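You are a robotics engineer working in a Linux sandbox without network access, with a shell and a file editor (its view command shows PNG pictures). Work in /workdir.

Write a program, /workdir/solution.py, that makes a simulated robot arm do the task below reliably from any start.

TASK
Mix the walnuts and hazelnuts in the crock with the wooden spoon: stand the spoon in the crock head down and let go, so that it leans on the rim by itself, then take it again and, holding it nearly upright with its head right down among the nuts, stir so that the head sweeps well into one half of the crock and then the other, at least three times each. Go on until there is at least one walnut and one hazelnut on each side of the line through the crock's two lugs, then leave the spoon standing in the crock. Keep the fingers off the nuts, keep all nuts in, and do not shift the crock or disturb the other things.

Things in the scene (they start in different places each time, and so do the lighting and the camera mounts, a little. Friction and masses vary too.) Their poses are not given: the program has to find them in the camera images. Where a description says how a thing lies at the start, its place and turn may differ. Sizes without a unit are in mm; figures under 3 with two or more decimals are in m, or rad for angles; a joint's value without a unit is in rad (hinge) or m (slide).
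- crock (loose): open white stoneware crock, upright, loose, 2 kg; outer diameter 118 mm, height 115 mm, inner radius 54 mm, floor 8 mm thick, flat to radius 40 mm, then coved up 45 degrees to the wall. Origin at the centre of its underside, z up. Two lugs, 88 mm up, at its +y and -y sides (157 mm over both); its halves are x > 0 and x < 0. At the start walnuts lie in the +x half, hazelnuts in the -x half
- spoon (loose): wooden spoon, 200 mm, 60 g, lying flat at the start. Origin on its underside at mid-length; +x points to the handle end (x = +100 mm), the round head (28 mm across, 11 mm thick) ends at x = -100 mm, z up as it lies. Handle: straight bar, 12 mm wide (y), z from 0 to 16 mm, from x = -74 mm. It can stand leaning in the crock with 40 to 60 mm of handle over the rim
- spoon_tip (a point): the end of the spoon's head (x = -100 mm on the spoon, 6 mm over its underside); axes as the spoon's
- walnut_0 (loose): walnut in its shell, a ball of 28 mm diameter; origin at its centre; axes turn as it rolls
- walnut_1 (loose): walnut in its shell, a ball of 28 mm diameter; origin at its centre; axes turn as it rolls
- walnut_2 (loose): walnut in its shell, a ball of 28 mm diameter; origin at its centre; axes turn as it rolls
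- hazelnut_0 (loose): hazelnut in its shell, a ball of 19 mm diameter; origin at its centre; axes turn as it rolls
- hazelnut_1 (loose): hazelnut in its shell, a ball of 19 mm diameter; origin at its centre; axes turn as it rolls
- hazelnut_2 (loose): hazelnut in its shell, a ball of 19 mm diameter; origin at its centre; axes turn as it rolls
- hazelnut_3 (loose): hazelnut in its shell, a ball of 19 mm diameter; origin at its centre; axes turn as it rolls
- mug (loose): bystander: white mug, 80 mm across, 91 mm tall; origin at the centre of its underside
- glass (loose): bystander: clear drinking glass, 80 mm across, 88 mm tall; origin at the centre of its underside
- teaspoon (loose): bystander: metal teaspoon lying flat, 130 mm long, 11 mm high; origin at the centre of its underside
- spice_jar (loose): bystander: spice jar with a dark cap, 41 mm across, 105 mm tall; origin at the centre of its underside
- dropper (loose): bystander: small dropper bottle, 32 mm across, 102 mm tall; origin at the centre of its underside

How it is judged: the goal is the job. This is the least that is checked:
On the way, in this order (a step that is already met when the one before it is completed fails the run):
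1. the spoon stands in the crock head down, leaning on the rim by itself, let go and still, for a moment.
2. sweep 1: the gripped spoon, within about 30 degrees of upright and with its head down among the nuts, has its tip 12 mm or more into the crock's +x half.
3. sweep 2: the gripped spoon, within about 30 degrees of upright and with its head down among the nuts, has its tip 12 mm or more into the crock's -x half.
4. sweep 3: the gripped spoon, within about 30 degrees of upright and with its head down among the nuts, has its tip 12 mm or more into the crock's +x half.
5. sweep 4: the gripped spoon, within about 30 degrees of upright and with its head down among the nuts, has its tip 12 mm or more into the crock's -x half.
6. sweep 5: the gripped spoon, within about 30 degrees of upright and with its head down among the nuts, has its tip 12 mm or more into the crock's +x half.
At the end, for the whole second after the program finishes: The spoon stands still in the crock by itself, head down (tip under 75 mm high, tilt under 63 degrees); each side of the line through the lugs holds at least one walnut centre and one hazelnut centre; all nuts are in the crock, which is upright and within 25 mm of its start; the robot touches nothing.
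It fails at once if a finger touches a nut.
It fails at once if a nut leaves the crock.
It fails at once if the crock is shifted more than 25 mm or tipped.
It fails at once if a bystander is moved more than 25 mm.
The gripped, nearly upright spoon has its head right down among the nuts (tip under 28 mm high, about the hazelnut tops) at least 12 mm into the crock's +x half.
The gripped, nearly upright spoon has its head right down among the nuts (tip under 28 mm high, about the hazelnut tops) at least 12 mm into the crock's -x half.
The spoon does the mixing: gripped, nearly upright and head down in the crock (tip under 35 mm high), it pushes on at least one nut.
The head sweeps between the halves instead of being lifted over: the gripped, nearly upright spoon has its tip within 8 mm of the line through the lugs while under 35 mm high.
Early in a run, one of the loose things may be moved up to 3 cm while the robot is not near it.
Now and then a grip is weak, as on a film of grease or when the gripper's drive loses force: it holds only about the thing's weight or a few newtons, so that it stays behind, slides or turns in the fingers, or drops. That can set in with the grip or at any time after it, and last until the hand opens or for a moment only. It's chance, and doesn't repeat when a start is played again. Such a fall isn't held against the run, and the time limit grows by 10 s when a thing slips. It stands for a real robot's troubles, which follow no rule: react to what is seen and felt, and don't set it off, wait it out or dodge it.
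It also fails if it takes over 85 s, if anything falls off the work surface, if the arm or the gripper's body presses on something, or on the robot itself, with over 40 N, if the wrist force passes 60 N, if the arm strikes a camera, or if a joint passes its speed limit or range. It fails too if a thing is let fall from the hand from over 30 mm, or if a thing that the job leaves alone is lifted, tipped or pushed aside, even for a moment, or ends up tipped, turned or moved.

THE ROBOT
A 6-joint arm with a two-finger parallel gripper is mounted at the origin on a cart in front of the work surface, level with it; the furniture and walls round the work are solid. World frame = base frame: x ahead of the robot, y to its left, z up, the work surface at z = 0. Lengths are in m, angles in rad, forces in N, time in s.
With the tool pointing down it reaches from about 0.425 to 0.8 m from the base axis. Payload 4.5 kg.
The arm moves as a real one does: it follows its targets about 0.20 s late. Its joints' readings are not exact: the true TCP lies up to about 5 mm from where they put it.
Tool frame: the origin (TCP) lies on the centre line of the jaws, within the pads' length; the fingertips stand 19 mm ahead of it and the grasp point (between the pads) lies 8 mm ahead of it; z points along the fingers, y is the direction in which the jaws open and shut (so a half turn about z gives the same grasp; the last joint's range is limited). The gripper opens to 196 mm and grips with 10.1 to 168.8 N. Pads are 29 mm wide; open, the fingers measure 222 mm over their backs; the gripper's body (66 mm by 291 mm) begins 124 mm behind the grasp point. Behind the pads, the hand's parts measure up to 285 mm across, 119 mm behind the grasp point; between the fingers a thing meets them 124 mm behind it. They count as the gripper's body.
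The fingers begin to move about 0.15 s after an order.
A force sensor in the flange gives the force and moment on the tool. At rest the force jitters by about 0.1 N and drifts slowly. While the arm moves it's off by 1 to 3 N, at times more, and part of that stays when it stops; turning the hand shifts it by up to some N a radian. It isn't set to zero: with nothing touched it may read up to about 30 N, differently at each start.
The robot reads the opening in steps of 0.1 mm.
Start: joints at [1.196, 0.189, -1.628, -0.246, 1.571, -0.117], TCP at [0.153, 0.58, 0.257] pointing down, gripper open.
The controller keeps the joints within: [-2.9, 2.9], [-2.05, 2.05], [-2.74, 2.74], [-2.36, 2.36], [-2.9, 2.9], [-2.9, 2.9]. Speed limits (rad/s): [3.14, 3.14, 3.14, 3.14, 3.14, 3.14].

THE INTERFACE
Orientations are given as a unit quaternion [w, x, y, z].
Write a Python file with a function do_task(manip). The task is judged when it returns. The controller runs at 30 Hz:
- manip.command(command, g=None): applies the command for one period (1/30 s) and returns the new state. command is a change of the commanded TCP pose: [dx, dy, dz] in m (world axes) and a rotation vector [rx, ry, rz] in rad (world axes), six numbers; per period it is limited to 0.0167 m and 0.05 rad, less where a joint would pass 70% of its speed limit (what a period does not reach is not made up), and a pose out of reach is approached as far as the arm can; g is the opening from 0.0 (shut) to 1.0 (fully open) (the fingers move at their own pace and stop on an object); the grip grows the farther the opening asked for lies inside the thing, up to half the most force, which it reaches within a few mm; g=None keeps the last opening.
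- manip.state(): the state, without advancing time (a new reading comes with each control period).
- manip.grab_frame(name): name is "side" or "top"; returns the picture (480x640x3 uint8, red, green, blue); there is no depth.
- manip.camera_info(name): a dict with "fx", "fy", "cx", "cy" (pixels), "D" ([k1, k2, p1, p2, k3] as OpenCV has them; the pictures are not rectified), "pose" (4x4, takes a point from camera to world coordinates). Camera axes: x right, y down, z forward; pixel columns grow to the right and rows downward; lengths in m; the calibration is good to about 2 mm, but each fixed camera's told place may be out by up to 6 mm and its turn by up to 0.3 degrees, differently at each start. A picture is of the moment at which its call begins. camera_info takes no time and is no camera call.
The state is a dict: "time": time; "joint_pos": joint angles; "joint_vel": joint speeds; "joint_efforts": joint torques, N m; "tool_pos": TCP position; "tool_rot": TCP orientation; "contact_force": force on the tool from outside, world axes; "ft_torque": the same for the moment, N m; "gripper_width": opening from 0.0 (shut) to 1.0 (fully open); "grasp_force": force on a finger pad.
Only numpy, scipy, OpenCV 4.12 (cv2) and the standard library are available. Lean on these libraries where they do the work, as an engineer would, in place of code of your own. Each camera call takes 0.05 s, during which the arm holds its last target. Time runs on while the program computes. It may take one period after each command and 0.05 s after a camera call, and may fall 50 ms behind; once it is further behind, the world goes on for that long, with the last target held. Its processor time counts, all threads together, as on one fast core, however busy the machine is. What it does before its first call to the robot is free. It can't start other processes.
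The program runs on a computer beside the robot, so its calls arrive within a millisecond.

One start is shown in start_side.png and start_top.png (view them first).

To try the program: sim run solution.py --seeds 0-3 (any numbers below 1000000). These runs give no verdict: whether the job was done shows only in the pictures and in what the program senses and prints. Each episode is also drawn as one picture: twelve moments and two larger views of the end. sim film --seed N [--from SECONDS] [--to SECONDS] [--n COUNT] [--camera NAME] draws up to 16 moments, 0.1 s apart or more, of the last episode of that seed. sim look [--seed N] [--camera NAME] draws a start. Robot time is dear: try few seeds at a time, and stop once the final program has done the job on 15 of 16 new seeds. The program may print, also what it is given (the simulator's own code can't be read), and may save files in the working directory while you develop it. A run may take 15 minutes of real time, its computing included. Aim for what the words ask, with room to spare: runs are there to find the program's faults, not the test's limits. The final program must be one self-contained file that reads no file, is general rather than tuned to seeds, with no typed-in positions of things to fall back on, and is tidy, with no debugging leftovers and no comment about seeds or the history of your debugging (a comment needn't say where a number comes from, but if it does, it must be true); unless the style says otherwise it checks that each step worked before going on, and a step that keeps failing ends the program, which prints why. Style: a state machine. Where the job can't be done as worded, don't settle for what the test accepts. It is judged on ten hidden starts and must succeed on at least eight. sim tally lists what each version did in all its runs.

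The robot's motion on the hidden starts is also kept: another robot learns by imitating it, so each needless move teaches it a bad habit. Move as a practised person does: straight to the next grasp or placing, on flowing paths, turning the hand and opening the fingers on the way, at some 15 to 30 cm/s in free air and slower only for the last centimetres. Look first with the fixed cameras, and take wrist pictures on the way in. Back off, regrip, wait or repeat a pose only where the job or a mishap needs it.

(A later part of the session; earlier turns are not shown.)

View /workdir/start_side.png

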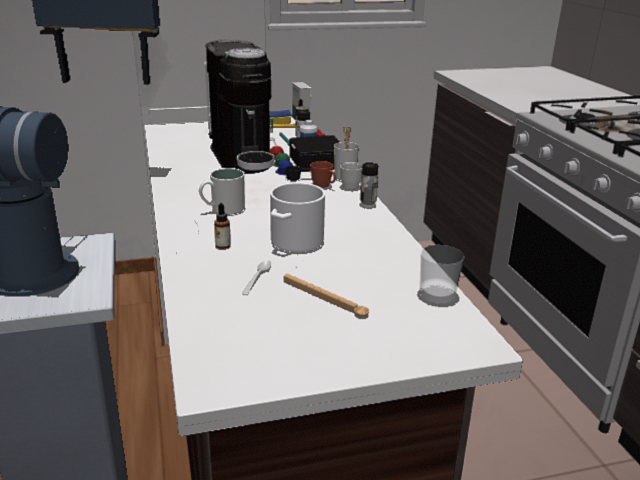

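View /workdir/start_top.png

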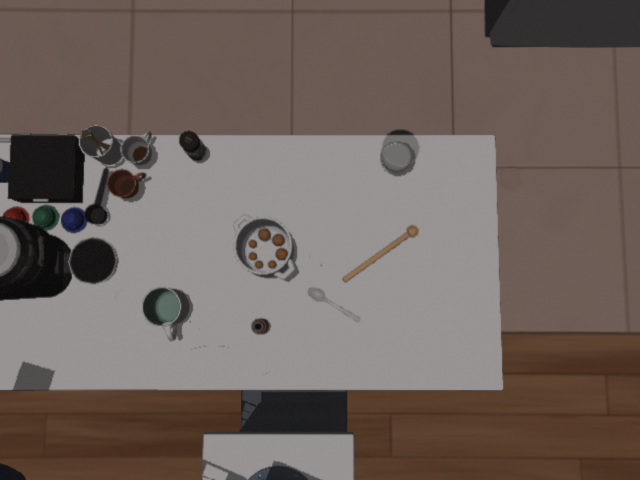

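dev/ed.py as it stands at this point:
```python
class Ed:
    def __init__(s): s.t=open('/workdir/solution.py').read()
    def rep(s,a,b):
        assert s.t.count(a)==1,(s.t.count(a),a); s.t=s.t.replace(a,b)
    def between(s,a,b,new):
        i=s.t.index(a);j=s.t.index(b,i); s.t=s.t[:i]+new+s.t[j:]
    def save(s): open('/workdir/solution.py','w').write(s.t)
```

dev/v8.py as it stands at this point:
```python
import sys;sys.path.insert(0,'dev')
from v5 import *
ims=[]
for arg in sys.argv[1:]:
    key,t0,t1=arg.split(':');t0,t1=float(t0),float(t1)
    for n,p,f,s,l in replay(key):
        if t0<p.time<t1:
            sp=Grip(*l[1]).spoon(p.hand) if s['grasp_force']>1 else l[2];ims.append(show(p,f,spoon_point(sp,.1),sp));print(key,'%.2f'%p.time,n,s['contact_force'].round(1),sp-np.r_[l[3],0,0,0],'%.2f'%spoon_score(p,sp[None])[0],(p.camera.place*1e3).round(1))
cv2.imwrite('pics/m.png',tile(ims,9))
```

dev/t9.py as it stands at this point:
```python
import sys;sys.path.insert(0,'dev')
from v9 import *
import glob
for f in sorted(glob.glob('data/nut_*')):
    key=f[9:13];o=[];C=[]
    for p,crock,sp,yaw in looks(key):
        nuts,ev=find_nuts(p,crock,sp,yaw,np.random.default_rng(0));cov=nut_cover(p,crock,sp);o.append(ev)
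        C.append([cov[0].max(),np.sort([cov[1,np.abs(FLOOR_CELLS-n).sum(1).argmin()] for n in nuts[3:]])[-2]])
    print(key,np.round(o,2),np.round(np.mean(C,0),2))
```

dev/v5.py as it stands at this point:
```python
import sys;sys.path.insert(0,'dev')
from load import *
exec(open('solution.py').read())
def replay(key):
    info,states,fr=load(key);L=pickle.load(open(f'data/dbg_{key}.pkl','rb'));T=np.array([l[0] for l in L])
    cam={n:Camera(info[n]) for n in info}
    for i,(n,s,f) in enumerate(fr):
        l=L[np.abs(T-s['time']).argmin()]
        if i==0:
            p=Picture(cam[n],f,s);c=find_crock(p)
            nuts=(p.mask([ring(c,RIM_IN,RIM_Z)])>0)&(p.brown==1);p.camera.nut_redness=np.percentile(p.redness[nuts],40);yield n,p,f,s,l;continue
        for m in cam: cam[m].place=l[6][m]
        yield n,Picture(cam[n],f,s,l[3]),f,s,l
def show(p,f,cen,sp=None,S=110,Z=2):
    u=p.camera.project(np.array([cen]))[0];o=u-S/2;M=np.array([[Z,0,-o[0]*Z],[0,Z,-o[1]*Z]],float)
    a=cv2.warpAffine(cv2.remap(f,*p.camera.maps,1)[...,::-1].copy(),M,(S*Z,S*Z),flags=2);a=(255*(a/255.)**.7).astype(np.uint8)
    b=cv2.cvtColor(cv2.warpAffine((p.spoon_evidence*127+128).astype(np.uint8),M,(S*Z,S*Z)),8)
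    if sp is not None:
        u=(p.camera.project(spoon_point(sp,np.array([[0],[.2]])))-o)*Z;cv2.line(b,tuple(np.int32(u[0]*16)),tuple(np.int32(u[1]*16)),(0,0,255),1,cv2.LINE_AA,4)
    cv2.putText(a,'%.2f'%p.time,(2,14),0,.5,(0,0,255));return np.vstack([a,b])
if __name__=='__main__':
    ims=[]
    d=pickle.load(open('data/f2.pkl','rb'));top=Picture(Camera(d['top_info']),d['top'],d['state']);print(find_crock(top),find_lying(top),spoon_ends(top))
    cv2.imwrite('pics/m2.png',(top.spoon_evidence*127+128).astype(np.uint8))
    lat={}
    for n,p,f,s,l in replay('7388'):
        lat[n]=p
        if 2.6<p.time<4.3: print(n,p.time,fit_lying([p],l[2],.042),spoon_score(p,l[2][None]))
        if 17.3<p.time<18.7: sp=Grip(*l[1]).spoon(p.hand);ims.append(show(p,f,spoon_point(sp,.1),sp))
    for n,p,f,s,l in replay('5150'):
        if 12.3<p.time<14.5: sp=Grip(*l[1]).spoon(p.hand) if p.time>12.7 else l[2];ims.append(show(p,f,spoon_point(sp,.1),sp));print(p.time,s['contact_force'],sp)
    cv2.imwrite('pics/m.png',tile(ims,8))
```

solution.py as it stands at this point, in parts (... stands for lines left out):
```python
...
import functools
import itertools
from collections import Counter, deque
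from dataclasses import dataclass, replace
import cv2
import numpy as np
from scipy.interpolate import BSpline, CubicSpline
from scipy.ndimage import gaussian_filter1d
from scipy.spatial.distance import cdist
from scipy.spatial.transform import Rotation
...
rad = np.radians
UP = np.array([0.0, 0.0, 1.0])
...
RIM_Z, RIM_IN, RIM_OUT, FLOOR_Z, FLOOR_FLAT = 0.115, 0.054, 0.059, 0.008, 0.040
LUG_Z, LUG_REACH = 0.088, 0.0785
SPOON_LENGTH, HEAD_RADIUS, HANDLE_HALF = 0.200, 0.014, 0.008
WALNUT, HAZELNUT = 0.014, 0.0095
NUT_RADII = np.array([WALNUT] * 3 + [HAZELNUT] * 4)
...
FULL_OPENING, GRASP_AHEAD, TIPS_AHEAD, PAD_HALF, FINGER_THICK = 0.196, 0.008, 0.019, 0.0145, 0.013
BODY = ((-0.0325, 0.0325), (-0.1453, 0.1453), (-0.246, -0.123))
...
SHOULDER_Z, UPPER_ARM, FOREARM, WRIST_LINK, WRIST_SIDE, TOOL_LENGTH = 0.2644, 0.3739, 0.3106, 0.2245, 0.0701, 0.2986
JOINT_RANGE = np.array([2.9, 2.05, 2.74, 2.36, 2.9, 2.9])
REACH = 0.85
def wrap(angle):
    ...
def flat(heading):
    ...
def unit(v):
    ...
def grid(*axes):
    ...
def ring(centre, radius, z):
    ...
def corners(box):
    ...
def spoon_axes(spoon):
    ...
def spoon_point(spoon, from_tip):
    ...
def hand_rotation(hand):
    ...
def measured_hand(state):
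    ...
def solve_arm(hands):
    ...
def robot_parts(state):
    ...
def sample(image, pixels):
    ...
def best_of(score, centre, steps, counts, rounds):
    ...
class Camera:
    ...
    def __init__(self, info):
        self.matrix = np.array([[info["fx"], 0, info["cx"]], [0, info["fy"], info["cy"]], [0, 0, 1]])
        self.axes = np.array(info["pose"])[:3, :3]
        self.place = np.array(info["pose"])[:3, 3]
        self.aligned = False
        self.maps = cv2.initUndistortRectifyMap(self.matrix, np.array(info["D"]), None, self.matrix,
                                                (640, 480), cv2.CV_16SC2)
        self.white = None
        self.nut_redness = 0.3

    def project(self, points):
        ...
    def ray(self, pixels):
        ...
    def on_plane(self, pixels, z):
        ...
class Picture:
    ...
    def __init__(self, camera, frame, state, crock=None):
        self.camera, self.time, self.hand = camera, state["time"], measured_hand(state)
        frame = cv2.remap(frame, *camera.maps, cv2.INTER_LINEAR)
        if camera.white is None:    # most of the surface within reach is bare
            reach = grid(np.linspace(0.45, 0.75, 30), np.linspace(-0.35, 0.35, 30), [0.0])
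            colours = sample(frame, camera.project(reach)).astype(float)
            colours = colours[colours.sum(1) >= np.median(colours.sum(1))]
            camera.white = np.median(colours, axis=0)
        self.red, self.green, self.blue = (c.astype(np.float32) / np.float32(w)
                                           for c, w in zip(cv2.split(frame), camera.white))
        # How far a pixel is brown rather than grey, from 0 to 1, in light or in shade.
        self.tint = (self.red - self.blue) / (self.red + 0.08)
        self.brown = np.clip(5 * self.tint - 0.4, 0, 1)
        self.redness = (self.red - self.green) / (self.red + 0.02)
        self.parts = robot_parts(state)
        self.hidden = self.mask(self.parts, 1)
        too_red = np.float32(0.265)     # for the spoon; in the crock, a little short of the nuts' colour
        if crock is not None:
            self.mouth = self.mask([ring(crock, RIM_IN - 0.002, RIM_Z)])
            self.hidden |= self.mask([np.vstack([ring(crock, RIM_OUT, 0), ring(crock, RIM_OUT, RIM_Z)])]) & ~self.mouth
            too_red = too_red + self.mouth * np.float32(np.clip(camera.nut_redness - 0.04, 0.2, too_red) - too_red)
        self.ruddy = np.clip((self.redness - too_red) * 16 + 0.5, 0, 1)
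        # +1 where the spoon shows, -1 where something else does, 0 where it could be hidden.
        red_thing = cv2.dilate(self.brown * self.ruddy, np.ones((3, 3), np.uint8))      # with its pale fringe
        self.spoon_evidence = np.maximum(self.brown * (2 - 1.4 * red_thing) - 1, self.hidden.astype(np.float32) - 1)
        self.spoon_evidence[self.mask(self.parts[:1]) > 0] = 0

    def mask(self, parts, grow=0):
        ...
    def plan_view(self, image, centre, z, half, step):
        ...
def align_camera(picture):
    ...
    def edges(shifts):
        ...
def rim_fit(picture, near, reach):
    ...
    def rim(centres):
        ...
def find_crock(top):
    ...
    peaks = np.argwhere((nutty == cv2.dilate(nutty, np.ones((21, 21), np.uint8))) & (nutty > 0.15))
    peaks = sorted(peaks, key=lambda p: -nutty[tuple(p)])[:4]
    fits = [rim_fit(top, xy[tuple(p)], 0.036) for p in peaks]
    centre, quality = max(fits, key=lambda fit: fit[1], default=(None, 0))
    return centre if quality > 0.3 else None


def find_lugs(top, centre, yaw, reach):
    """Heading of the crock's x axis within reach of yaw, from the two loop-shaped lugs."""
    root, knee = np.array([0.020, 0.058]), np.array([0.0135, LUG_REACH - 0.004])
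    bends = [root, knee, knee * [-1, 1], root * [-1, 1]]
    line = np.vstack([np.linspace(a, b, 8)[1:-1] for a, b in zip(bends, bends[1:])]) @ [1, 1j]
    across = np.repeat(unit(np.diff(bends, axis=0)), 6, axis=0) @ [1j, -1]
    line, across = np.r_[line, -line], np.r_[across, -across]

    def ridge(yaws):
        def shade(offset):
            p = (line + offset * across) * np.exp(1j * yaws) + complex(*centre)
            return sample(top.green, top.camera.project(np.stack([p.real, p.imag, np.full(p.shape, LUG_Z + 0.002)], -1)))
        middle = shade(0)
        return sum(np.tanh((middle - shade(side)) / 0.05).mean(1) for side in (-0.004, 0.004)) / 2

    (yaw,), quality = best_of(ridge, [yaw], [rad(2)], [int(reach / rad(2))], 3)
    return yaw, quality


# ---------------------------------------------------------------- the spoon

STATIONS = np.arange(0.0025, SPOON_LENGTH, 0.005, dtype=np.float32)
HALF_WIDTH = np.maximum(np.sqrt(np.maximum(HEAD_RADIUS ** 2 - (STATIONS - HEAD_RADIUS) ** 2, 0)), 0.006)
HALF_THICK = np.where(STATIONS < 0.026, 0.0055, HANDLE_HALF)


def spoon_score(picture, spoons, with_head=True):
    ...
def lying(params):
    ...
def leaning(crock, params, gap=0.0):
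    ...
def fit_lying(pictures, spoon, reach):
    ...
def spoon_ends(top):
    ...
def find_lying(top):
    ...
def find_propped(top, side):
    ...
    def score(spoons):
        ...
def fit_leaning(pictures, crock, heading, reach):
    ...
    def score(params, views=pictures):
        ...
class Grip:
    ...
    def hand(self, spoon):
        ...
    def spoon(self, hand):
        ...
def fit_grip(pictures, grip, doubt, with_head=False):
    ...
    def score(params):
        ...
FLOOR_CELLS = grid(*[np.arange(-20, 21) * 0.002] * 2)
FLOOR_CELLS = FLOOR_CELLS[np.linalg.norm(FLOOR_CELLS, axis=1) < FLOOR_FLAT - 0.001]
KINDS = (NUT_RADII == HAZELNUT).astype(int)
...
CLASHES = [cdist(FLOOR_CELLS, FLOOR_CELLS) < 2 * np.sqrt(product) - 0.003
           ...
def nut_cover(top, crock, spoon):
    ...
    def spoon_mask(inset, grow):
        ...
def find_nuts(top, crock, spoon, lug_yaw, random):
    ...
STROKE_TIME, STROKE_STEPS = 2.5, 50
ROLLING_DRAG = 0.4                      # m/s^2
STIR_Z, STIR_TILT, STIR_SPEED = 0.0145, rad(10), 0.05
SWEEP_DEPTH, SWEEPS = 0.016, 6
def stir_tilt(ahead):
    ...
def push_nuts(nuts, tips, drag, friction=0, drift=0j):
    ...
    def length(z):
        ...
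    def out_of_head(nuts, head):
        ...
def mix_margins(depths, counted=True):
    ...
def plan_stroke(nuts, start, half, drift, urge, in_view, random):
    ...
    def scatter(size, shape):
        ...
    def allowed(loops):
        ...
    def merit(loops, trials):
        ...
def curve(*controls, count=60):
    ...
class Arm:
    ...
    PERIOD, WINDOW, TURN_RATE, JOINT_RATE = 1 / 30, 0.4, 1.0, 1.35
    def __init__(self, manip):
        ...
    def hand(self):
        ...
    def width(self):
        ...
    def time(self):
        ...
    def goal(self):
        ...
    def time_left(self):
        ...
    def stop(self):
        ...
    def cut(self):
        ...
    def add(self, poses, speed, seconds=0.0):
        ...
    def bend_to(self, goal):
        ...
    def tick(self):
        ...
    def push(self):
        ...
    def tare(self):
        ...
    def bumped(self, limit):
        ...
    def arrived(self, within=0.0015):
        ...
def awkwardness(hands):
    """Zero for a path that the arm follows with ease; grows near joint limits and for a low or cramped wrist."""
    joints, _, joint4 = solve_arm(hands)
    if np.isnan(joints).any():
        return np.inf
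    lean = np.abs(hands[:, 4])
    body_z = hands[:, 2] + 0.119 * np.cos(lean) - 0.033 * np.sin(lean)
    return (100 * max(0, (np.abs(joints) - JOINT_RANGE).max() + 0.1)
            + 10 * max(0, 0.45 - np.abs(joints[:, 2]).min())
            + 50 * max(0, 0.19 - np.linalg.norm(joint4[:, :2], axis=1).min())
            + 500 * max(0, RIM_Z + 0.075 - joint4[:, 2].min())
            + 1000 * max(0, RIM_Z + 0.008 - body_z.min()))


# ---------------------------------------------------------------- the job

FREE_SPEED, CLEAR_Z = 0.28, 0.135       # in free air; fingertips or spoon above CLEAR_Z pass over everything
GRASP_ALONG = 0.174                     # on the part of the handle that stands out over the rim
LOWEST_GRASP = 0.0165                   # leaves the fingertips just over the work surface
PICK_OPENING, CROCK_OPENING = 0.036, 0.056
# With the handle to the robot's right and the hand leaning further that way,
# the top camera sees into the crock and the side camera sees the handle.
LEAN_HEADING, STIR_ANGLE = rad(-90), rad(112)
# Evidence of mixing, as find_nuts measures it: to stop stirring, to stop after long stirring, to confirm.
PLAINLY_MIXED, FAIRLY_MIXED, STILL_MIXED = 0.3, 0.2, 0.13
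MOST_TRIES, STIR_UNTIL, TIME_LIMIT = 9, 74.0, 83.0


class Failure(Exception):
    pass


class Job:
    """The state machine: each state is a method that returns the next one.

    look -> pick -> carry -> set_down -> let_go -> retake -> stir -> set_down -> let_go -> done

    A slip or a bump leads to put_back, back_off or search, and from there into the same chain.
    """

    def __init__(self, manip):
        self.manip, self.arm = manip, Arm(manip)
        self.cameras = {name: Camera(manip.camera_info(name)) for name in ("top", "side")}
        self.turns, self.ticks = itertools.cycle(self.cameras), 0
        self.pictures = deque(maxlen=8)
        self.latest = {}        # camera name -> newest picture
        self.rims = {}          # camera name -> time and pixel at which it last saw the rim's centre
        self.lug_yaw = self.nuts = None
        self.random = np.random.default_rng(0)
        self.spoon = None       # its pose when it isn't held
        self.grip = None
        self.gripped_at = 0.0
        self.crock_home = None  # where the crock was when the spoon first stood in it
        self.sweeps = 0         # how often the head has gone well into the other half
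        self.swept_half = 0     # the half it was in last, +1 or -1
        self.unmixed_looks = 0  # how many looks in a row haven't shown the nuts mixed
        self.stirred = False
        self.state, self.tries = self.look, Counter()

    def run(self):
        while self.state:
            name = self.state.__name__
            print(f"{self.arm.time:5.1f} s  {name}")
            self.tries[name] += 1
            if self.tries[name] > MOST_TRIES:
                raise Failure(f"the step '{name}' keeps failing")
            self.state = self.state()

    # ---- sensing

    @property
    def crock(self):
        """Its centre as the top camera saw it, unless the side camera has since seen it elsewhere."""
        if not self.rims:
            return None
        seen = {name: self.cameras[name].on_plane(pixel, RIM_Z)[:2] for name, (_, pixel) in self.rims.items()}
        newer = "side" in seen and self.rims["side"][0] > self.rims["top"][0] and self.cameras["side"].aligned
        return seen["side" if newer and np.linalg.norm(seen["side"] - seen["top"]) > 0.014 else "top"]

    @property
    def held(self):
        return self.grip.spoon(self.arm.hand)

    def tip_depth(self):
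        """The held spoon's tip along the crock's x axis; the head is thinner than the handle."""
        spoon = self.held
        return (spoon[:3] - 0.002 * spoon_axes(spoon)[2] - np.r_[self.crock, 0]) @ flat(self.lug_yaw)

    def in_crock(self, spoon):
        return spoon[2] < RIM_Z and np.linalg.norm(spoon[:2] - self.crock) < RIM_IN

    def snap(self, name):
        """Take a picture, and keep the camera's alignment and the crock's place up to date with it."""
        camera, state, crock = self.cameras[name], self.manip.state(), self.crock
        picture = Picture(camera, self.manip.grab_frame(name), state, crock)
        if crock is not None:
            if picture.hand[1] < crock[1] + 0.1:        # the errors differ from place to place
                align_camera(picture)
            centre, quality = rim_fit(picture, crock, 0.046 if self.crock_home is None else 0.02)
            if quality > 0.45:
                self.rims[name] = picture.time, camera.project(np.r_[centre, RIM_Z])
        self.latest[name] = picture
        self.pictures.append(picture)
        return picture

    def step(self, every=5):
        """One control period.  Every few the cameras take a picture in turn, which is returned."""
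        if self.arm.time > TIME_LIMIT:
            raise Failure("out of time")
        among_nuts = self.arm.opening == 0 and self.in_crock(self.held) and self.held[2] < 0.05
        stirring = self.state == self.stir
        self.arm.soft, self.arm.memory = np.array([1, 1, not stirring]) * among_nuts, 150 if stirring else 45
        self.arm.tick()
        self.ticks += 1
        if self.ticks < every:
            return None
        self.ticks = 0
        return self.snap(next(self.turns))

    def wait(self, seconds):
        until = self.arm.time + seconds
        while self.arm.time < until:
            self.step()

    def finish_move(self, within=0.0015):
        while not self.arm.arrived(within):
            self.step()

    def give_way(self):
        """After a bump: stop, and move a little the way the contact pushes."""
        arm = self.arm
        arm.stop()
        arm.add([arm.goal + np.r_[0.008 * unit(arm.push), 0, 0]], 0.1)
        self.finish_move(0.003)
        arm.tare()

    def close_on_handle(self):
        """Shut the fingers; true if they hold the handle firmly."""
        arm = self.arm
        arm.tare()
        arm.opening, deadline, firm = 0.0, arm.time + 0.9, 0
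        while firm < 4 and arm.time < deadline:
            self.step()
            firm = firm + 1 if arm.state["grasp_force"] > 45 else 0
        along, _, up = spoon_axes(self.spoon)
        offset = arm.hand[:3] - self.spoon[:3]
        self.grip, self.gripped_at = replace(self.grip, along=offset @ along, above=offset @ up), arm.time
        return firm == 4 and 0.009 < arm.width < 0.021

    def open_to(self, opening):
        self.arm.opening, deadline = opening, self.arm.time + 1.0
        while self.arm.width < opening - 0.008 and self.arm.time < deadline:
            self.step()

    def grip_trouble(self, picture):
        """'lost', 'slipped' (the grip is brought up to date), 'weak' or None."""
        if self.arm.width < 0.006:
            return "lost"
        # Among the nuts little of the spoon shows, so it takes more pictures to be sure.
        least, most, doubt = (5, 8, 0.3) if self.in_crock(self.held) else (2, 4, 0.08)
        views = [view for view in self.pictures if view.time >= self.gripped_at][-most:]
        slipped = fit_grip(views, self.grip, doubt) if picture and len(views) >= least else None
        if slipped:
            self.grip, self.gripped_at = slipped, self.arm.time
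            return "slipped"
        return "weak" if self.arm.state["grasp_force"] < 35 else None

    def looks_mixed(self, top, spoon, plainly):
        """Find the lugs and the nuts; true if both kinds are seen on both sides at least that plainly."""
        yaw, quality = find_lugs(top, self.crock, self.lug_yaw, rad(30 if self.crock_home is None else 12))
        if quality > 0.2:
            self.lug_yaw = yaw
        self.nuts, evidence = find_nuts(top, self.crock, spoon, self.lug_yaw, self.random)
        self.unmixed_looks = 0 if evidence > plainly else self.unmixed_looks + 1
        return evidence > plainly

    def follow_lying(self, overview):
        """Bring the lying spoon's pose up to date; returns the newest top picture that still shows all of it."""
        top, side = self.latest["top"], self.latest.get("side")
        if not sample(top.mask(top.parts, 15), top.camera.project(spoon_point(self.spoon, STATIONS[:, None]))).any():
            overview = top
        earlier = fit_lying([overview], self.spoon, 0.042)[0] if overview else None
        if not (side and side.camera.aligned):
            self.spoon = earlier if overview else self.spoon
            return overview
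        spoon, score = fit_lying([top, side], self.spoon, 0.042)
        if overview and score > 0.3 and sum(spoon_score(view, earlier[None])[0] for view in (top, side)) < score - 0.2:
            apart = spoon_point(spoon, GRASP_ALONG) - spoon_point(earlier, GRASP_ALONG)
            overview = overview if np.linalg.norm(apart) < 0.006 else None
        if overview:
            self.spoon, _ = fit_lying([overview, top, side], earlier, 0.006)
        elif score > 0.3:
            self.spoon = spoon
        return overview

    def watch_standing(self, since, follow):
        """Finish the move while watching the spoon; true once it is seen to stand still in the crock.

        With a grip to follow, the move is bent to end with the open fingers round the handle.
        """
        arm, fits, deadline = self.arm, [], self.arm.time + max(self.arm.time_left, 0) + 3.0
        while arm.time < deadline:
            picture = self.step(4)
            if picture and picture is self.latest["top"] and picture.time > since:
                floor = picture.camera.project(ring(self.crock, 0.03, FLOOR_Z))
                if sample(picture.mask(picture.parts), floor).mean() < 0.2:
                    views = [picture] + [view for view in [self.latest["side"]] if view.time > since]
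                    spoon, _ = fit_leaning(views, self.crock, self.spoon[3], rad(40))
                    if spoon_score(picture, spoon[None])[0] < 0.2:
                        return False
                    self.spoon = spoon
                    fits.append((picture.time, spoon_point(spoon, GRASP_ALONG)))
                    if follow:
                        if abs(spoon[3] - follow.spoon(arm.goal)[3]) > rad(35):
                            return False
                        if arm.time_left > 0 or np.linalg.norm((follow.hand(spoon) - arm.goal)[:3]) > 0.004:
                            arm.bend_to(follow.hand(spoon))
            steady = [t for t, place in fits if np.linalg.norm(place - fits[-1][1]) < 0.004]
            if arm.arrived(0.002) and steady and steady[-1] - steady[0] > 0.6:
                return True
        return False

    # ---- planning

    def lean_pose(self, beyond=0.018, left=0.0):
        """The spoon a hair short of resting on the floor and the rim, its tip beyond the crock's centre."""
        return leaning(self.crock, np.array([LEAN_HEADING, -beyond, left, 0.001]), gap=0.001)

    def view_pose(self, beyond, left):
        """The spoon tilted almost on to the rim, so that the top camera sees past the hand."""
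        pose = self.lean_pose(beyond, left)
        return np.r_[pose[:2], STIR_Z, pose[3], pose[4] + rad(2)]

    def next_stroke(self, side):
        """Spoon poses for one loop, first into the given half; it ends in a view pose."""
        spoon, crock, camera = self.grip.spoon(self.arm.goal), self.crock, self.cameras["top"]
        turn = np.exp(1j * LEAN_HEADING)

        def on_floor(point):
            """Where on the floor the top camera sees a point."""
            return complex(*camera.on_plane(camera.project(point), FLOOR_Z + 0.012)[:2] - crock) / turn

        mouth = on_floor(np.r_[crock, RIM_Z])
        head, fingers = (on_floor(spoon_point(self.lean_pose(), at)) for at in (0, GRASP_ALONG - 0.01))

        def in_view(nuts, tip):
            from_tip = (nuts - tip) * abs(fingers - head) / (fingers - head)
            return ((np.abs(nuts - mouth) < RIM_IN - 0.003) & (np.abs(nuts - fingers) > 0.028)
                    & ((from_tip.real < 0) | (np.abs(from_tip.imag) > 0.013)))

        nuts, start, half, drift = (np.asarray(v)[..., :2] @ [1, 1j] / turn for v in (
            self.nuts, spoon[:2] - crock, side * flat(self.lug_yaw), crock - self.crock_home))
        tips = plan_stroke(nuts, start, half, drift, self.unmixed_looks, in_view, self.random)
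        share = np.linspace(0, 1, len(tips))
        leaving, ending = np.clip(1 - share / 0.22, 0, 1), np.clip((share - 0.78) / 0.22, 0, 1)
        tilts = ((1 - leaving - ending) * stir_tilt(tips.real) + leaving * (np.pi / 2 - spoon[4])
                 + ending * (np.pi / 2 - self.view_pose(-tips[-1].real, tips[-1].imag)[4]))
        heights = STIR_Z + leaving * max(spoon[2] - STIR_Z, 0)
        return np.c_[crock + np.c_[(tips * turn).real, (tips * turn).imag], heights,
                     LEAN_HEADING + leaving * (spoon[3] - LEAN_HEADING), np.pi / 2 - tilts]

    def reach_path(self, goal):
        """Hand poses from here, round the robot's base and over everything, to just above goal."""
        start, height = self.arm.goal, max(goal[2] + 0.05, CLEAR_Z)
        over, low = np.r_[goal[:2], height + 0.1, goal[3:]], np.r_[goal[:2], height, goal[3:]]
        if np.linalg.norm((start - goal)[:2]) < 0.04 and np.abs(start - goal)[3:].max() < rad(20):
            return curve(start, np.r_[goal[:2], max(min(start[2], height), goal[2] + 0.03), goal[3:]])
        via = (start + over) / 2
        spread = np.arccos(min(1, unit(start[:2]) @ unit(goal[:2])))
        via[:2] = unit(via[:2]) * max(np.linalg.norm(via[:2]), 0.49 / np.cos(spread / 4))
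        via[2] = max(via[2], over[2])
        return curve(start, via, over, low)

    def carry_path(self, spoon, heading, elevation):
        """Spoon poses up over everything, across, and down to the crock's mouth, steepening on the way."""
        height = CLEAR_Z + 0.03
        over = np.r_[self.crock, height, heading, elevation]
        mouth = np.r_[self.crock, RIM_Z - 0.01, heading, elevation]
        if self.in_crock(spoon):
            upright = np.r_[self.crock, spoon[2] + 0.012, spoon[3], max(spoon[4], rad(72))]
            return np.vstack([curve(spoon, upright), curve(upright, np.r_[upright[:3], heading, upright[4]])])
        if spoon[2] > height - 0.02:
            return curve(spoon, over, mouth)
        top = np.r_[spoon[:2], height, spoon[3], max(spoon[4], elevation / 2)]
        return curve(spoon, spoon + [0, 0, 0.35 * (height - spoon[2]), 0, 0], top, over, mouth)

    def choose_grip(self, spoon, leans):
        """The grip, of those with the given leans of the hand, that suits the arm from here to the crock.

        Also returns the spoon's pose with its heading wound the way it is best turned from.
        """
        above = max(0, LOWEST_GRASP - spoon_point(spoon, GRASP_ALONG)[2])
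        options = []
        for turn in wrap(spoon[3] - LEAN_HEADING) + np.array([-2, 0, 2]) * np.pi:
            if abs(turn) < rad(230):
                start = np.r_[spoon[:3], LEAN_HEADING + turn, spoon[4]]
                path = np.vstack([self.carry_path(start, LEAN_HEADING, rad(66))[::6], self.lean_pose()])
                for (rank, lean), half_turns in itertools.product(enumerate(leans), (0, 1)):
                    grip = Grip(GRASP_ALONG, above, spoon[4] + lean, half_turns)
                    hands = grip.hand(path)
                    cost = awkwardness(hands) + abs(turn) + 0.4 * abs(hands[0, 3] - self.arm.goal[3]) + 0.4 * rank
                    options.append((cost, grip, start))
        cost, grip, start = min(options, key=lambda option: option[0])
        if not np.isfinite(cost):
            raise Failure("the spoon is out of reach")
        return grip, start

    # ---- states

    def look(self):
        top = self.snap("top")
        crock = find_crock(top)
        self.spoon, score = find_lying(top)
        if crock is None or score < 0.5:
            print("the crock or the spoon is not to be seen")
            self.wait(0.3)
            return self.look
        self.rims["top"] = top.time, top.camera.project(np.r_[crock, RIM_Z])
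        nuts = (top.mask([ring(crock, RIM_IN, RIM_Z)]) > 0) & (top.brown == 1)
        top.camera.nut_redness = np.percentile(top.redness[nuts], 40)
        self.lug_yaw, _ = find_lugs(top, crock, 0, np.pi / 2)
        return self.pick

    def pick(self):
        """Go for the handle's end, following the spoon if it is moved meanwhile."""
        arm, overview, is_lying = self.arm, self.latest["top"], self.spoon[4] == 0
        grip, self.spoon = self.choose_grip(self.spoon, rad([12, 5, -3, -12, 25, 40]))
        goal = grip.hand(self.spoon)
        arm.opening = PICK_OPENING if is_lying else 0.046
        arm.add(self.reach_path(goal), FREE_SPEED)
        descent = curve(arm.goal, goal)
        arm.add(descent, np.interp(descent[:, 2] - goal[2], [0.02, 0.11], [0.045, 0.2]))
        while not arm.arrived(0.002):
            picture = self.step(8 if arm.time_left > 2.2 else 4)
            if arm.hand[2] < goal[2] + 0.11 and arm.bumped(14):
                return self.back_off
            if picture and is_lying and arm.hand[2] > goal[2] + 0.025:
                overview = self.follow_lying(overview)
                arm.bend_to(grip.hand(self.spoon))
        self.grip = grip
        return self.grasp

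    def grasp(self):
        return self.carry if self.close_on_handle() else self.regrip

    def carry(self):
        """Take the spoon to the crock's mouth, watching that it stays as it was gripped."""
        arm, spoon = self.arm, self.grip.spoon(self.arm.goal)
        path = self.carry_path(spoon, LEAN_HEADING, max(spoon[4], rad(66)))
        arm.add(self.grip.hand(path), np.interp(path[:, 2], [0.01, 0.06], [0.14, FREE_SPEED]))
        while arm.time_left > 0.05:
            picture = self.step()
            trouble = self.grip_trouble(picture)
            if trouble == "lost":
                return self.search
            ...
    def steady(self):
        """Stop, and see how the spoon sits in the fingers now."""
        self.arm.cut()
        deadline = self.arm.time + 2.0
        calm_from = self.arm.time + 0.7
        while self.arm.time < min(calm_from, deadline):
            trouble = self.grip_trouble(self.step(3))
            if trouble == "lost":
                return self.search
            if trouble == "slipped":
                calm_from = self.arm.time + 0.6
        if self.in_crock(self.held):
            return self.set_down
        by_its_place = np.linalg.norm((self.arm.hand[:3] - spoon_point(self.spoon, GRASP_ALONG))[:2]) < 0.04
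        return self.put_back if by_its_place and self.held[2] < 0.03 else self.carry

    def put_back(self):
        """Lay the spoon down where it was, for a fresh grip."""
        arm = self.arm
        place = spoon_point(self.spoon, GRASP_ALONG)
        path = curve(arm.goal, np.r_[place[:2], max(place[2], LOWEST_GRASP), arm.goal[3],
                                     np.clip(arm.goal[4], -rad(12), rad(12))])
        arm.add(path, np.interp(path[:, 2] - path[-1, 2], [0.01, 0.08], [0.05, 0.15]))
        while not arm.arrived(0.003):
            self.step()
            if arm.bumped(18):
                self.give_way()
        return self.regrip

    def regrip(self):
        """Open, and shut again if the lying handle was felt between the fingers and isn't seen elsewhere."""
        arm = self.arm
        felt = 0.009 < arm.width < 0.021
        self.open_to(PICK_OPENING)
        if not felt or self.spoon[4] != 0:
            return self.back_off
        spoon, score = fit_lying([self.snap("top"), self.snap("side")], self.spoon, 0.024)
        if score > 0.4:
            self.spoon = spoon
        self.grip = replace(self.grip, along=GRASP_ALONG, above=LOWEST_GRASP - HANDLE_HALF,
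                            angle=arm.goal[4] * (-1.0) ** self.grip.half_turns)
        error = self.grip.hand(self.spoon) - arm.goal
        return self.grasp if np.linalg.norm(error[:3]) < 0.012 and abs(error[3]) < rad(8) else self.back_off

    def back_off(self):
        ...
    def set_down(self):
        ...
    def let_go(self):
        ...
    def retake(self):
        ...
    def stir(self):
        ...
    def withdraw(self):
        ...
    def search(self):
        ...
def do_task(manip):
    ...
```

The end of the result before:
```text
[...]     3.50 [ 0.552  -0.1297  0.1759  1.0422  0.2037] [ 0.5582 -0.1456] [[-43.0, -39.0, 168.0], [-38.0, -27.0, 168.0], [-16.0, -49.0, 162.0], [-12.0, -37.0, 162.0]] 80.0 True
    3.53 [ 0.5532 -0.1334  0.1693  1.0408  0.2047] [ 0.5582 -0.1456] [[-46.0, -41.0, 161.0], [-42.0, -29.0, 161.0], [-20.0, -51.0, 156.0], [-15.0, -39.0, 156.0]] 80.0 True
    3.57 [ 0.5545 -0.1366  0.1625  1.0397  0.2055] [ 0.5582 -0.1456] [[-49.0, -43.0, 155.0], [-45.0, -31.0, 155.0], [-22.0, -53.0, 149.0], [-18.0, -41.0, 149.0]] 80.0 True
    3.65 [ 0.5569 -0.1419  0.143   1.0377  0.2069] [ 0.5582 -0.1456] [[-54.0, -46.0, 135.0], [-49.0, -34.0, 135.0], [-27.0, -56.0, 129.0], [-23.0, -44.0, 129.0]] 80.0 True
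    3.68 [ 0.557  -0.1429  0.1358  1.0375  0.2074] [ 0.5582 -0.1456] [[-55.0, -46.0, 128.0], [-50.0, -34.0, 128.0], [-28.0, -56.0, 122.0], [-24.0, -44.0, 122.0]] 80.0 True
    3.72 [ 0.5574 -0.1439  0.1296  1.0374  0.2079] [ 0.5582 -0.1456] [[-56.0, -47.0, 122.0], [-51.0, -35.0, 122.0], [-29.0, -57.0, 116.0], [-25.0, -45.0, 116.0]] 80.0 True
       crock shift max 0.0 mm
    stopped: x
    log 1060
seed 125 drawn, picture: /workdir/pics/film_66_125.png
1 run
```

```bash
cd /workdir && python3 - <<'E'
import sys;sys.path.insert(0,'dev')
from v5 import *
ims=[]
for n,p,f,s,l in replay('1060'):
    print('%.2f'%p.time,n,spoon_point(l[2],.174),l[3],l[6]['top'])
    if n=='top':
        v=np.dstack([p.plan_view(ch,np.array([.53,-.13]),.01,.15,.0008)[0] for ch in(p.blue,p.green,p.red)]);v=(255*np.clip(v*.8,0,1)).astype(np.uint8).copy();cv2.putText(v,'%.2f'%p.time,(2,14),0,.45,(0,0,255));ims.append(v)
cv2.imwrite('pics/m.png',tile(ims,4))
E
```

View /workdir/pics/m.png

```text
0.00 top [ 0.584  -0.1516  0.008 ] [ 0.4948 -0.0907] [ 0.4201 -0.1073  1.3758]
0.32 top [ 0.584  -0.1516  0.008 ] [ 0.4948 -0.0907] [ 0.4201 -0.1073  1.3758]
0.63 side [ 0.584  -0.1516  0.008 ] [ 0.4948 -0.0907] [ 0.4201 -0.1073  1.3758]
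0.95 top [ 0.584  -0.1516  0.008 ] [ 0.4948 -0.0907] [ 0.4201 -0.1073  1.3758]
1.27 side [ 0.5563 -0.1497  0.008 ] [ 0.4948 -0.0907] [ 0.4201 -0.1073  1.3758]
1.58 top [ 0.5563 -0.1497  0.008 ] [ 0.4948 -0.0907] [ 0.4201 -0.1073  1.3758]
1.90 side [ 0.5559 -0.1501  0.008 ] [ 0.4948 -0.0907] [ 0.4201 -0.1073  1.3758]
2.22 top [ 0.5559 -0.1501  0.008 ] [ 0.4948 -0.0907] [ 0.4201 -0.1073  1.3758]
2.47 side [ 0.5559 -0.1501  0.008 ] [ 0.4948 -0.0907] [ 0.4201 -0.1073  1.3758]
2.65 top [ 0.5559 -0.1501  0.008 ] [ 0.4948 -0.0907] [ 0.4201 -0.1073  1.3758]
2.83 side [ 0.5563 -0.1497  0.008 ] [ 0.4948 -0.0907] [ 0.4201 -0.1073  1.3758]
3.02 top [ 0.5563 -0.1497  0.008 ] [ 0.4968 -0.0862] [ 0.4221 -0.1031  1.3765]
3.20 side [ 0.5582 -0.1456  0.008 ] [ 0.4968 -0.0862] [ 0.4221 -0.1031  1.3765]
3.38 top [ 0.5582 -0.1456  0.008 ] [ 0.497  -0.0859] [ 0.4223 -0.1028  1.3766]
3.57 side [ 0.5585 -0.1452  0.008 ] [ 0.497  -0.0859] [ 0.4223 -0.1028  1.3766]
```

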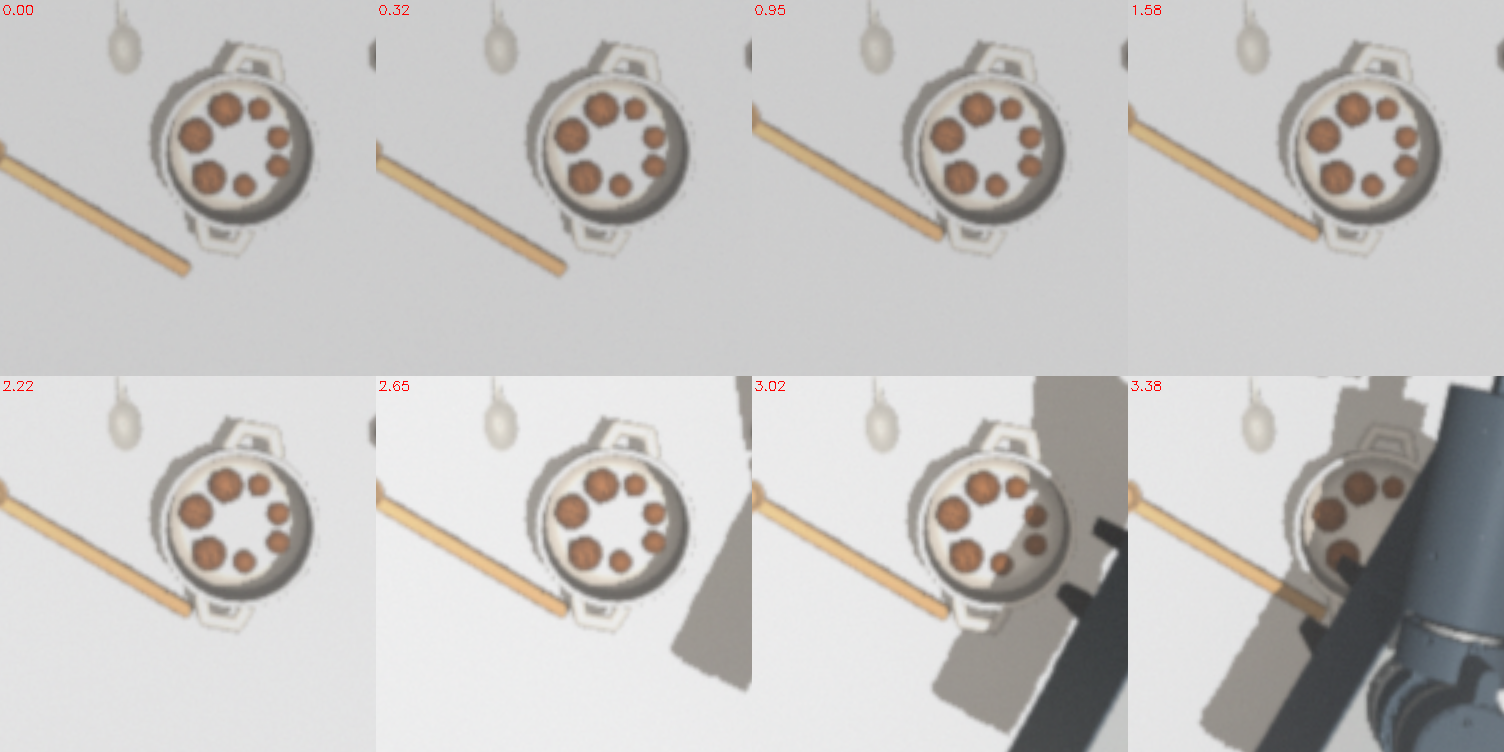

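```bash
cd /workdir && cat > dev/t12.py <<'E'
import sys,glob;sys.path.insert(0,'dev')
from v5 import *
d=pickle.load(open('data/f2.pkl','rb'));R=[]
info,states,fr=load('1521');P=[('20',Picture(Camera(info['top']),fr[0][2],fr[0][1]))]
for f in sorted(glob.glob('looks/*')): P.append((f[6:-4],Picture(Camera(d['top_info']),cv2.imread(f)[...,::-1].copy(),d['state'])))
for name,top in P:
    c=find_crock(top);sp,sc=find_lying(top);px=top.camera.project(spoon_point(sp,STATIONS[:,None]));m=(top.mask([ring(c,RIM_IN,RIM_Z)])>0)&(top.brown==1)
    R.append((sc,name,top.camera.white,np.median(sample(top.tint,px)),np.median(sample(top.redness,px)),np.median(sample(top.red,px)),np.median(top.tint[m]),np.percentile(top.redness[m],40)))
for r in sorted(R,key=lambda r:r[0])[:14]+sorted(R,key=lambda r:r[0])[-3:]: print('%.2f %s %s spoon tint %.2f redness %.2f red %.2f | nut tint %.2f redness %.2f'%r)
top=P[0][1];sp,_=find_lying(top);u=top.camera.project(spoon_point(sp,.1)[None])[0].astype(int);print(top.tint[u[1],u[0]-6:u[0]+7],top.red[u[1],u[0]-6:u[0]+7],top.spoon_evidence[u[1],u[0]-6:u[0]+7],sep='\n')
E
python3 dev/t12.py
```

```text
0.21 20 [135. 130. 127.] spoon tint 0.25 redness 0.13 red 0.82 | nut tint 0.39 redness 0.26
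0.55 t138 [147. 140. 138.] spoon tint 0.28 redness 0.12 red 0.84 | nut tint 0.30 redness 0.20
0.59 t122 [136. 132. 129.] spoon tint 0.30 redness 0.17 red 0.89 | nut tint 0.30 redness 0.21
0.60 t165 [155. 149. 148.] spoon tint 0.29 redness 0.16 red 0.79 | nut tint 0.32 redness 0.22
0.64 t121 [142. 138. 137.] spoon tint 0.30 redness 0.15 red 0.89 | nut tint 0.33 redness 0.22
0.69 t158 [152. 147. 145.] spoon tint 0.29 redness 0.14 red 0.85 | nut tint 0.30 redness 0.19
0.73 t113 [142. 136. 135.] spoon tint 0.32 redness 0.14 red 0.89 | nut tint 0.39 redness 0.23
0.74 t146 [139. 133. 131.] spoon tint 0.31 redness 0.16 red 0.82 | nut tint 0.36 redness 0.22
0.78 t116 [146. 142. 142.] spoon tint 0.32 redness 0.15 red 0.98 | nut tint 0.40 redness 0.25
0.80 t143 [144. 137. 134.] spoon tint 0.33 redness 0.17 red 0.90 | nut tint 0.33 redness 0.20
0.81 t153 [137. 133. 132.] spoon tint 0.34 redness 0.16 red 0.83 | nut tint 0.36 redness 0.23
0.81 t154 [158. 151. 149.] spoon tint 0.33 redness 0.16 red 0.67 | nut tint 0.42 redness 0.27
0.82 t102 [151. 145. 144.] spoon tint 0.31 redness 0.14 red 0.89 | nut tint 0.37 redness 0.22
0.84 t157 [143. 140. 136.] spoon tint 0.33 redness 0.14 red 0.75 | nut tint 0.42 redness 0.25
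1.07 t166 [142. 138. 138.] spoon tint 0.40 redness 0.20 red 0.97 | nut tint 0.47 redness 0.28
1.08 t147 [136. 130. 131.] spoon tint 0.40 redness 0.18 red 0.96 | nut tint 0.50 redness 0.31
1.10 t159 [145. 142. 146.] spoon tint 0.42 redness 0.20 red 0.85 | nut tint 0.51 redness 0.32
[0.02   0.0092 0.0107 0.0499 0.1123 0.1943 0.2406 0.2635 0.2642 0.2102 0.0842 0.0157 0.0078]
[0.6444 0.6444 0.6296 0.5926 0.5778 0.6741 0.7926 0.8519 0.8741 0.9185 0.9704 0.9852 0.9926]
[-1.     -1.     -1.     -1.     -0.6774  0.143   0.6057  0.8351  0.8416  0.3017 -0.9576 -1.     -1.    ]
```

```bash
cd /workdir && cat > dev/e13.py <<'E'
from ed import Ed
e=Ed()
e.rep("        self.nut_redness = 0.3\n","        self.spoon_tint, self.nut_redness = 0.26, 0.3       # until they are measured\n")
e.rep("np.clip(5 * self.tint - 0.4, 0, 1)","np.clip(self.tint * np.float32(1.85 / camera.spoon_tint) - 0.4, 0, 1)")
e.between("def find_lugs(","# ---------------------------------------------------------------- the spoon",'''LUG_YAWS = rad(np.arange(-90, 90))


def lug_votes(top, centre):
    """How well the two loop-shaped lugs show for each of LUG_YAWS, the headings of the crock's x axis."""
    root, knee = np.array([0.020, 0.058]), np.array([0.0135, LUG_REACH - 0.004])
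    bends = [root, knee, knee * [-1, 1], root * [-1, 1]]
    line = np.vstack([np.linspace(a, b, 8)[1:-1] for a, b in zip(bends, bends[1:])]) @ [1, 1j]
    across = np.repeat(unit(np.diff(bends, axis=0)), 6, axis=0) @ [1j, -1]
    line, across = np.r_[line, -line], np.r_[across, -across]

    def pixels(offset):
        p = (line + offset * across) * np.exp(1j * LUG_YAWS[:, None]) + complex(*centre)
        return top.camera.project(np.stack([p.real, p.imag, np.full(p.shape, LUG_Z + 0.002)], -1))

    inner, middle, outer = (sample(top.green, pixels(offset)) for offset in (-0.004, 0, 0.004))
    ridge = (np.tanh((middle - inner) / 0.05) + np.tanh((middle - outer) / 0.05)) / 2
    return (ridge * (sample(top.mask(top.parts, 3), pixels(0)) == 0)).mean(1)


''')
e.rep('''                self.rims[name] = picture.time, camera.project(np.r_[centre, RIM_Z])
''','''                self.rims[name] = picture.time, camera.project(np.r_[centre, RIM_Z])
                if name == "top":
                    self.lug_views.append((self.rims[name][1], lug_votes(picture, centre)))
''')
e.rep('''    @property
    def held(self):''','''    def update_lugs(self):
        """Pool the pictures, as shadows mislead single ones; those from before the crock moved count for little."""
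        places, votes = (np.array(column) for column in zip(*self.lug_views))
        moved = np.linalg.norm(self.cameras["top"].on_plane(places, RIM_Z)[:, :2] - self.crock, axis=1)
        yaw = LUG_YAWS[np.argmax(1 / (1 + (moved / 0.006) ** 2) @ votes)]
        self.lug_yaw += wrap(2 * (yaw - self.lug_yaw)) / 2      # the halves keep their names

    @property
    def held(self):''')
e.rep("        self.lug_yaw = self.nuts = None\n","        self.lug_views = []     # the rim's pixel and the votes for the lugs in each top picture\n        self.lug_yaw, self.nuts = 0.0, None\n")
e.between("        yaw, quality = find_lugs(top","        self.nuts, evidence","        self.update_lugs()\n")
e.between("    def look(self):","    def grasp(self):",'''    def look(self):
        """Find the crock and the spoon, and learn the colours of the wood and the nuts in this light."""
        top = self.snap("top")
        crock = find_crock(top)
        self.spoon, score = find_lying(top)
        if crock is None or score < 0.4:
            print("the crock or the spoon is not to be seen")
            self.wait(0.3)
            return self.look
        self.rims["top"] = top.time, top.camera.project(np.r_[crock, RIM_Z])
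        self.lug_views.append((self.rims["top"][1], lug_votes(top, crock)))
        self.update_lugs()
        nuts = (top.mask([ring(crock, RIM_IN, RIM_Z)]) > 0) & (top.tint > 0.28)
        top.camera.nut_redness = np.percentile(top.redness[nuts], 40)
        wood = sample(top.tint, top.camera.project(spoon_point(self.spoon, STATIONS[:, None])))
        for camera in self.cameras.values():
            camera.spoon_tint = np.clip(np.median(wood), 0.22, 0.37)
        return self.pick

    def pick(self):
        """Go for the handle's end, following the spoon if it is moved meanwhile."""
        arm, overview, is_lying = self.arm, self.latest["top"], self.spoon[4] == 0
        grip, self.spoon = self.choose_grip(self.spoon, rad([12, 5, -3, -12, 25, 40]))
        self.first_grip, arm.opening = self.clear_of_crock(grip) if is_lying else (grip, 0.046)
        goal = self.first_grip.hand(self.spoon)
        arm.add(self.reach_path(goal), FREE_SPEED)
        descent = curve(arm.goal, goal)
        arm.add(descent, np.interp(descent[:, 2] - goal[2], [0.02, 0.11], [0.045, 0.2]))
        while not arm.arrived(0.002):
            picture = self.step(8 if arm.time_left > 2.2 else 4)
            if arm.hand[2] < goal[2] + 0.125 and arm.bumped(14):
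                return self.back_off
            if picture and is_lying and arm.hand[2] > goal[2] + 0.025:
                overview = self.follow_lying(overview)
                if arm.hand[2] > CLEAR_Z + 0.03:
                    self.update_lugs()
                    self.first_grip, arm.opening = self.clear_of_crock(grip)
                arm.bend_to(self.first_grip.hand(self.spoon))
        return self.grasp

''')
e.rep('''        return self.carry if self.close''','''        self.grip = self.first_grip
        return self.carry if self.close''')
e.rep('''    # ---- states
''','''    def clear_of_crock(self, grip):
        """The grip and the opening for the lying spoon: up the handle and narrower if the crock is in the way."""
        lugs = self.crock + np.outer([0, -1, 1], (LUG_REACH - 0.015) * flat(self.lug_yaw + np.pi / 2)[:2])
        places = (lugs - self.spoon[:2]) @ np.array(spoon_axes(self.spoon))[:2, :2].T
        overhang = np.tan(grip.angle) * (RIM_Z - LOWEST_GRASP) / 2

        def room(option):
            along, opening = option
            half_size = PAD_HALF + abs(overhang), opening / 2 + FINGER_THICK
            outside = np.maximum(np.abs(places - [along + overhang, 0]) - half_size, 0)
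            return min(*np.linalg.norm(outside, axis=1) - [RIM_OUT, 0.019, 0.019], 0.008)

        along, opening = max(itertools.product((GRASP_ALONG, 0.16, 0.146), (PICK_OPENING, 0.024)), key=room)
        return replace(grip, along=along), opening

    # ---- states
''')
e.rep("PICK_OPENING, CROCK_OPENING = 0.036","PICK_OPENING, CROCK_OPENING = 0.032")
e.rep("(self.arm.hand[:3] - spoon_point(self.spoon, GRASP_ALONG))[:2]","(self.arm.hand - self.first_grip.hand(self.spoon))[:2]")
e.between("        place = spoon_point(self.spoon, GRASP_ALONG)\n","        arm.add(path, np.interp(path[:, 2] - path[-1","        path = curve(arm.goal, self.first_grip.hand(self.spoon))\n")
e.rep("self.open_to(PICK_OPENING)","self.open_to(self.clear_of_crock(self.first_grip)[1])")
e.between("        self.grip = replace(self.grip, along=GRASP_ALONG, above=LOWEST","        return self.grasp if","        error = self.first_grip.hand(self.spoon) - arm.goal\n")
e.rep("        self.grip = None\n","        self.grip = self.first_grip = None      # as it is now, and as the spoon was picked up\n")
e.rep("opening - 0.008 and","opening - 0.006 and")
e.save()
E
cd dev; python3 e13.py; cd ..; python3 dev/t12.py | head -8; cat > dev/t13.py <<'E'
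import sys,glob;sys.path.insert(0,'dev')
from v5 import *
for f in sorted(glob.glob('data/nut_*')):
    key=f[9:13];V=[];o=[];last=-9
    for n,p,f,s,l in replay(key):
        if n=='top' and l[3] is not None:
            c,q=rim_fit(p,l[3],.02)
            if q>.45:
                V.append((p.camera.project(np.r_[c,RIM_Z]),lug_votes(p,c)));d=np.linalg.norm(p.camera.on_plane(np.array([v[0] for v in V]),RIM_Z)[:,:2]-c,axis=1)
                if p.time>last+3: last=p.time;o.append('%d(%d)'%(np.argmax(1/(1+(d/.006)**2)@np.array([v[1] for v in V]))-90,V[-1][1].argmax()-90))
    print(key,*o)
E
sed -i 's/^    cam={n:Camera(info\[n\]) for n in info}/&\n    for c_ in cam.values(): c_.spoon_tint=.37/' dev/v5.py; python3 dev/t13.py
```

```text
0.78 20 [135. 130. 127.] spoon tint 0.26 redness 0.13 red 0.83 | nut tint 0.38 redness 0.25
0.94 t138 [147. 140. 138.] spoon tint 0.28 redness 0.12 red 0.84 | nut tint 0.28 redness 0.19
0.94 t165 [155. 149. 148.] spoon tint 0.29 redness 0.16 red 0.80 | nut tint 0.30 redness 0.20
0.96 t162 [149. 141. 138.] spoon tint 0.35 redness 0.17 red 0.80 | nut tint 0.41 redness 0.26
0.97 t157 [143. 140. 136.] spoon tint 0.33 redness 0.14 red 0.75 | nut tint 0.41 redness 0.25
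0.97 t118 [131. 126. 127.] spoon tint 0.38 redness 0.17 red 0.88 | nut tint 0.47 redness 0.27
0.97 t121 [142. 138. 137.] spoon tint 0.30 redness 0.15 red 0.89 | nut tint 0.30 redness 0.20
0.97 t134 [149. 144. 144.] spoon tint 0.40 redness 0.20 red 0.92 | nut tint 0.34 redness 0.22
1006 36(36) 36(57) 36(46) 36(33) 36(45) 46(23) 46(58) 46(45) 46(57)
1060 80(80) 80(79)
1477 18(18) 18(18) 18(18) 18(-82) 18(5) 18(18) 18(17) 18(16) 18(18)
1521
6350 77(77) 77(78) 77(77) 77(77) 77(77) 77(77) 77(77) 77(77) 77(77)
7922 -38(-38) -38(-38) -38(-38) -38(-38) -38(-40) -38(-39) -39(-39) -39(-39) -39(-37) -39(-39) -39(-39)
```

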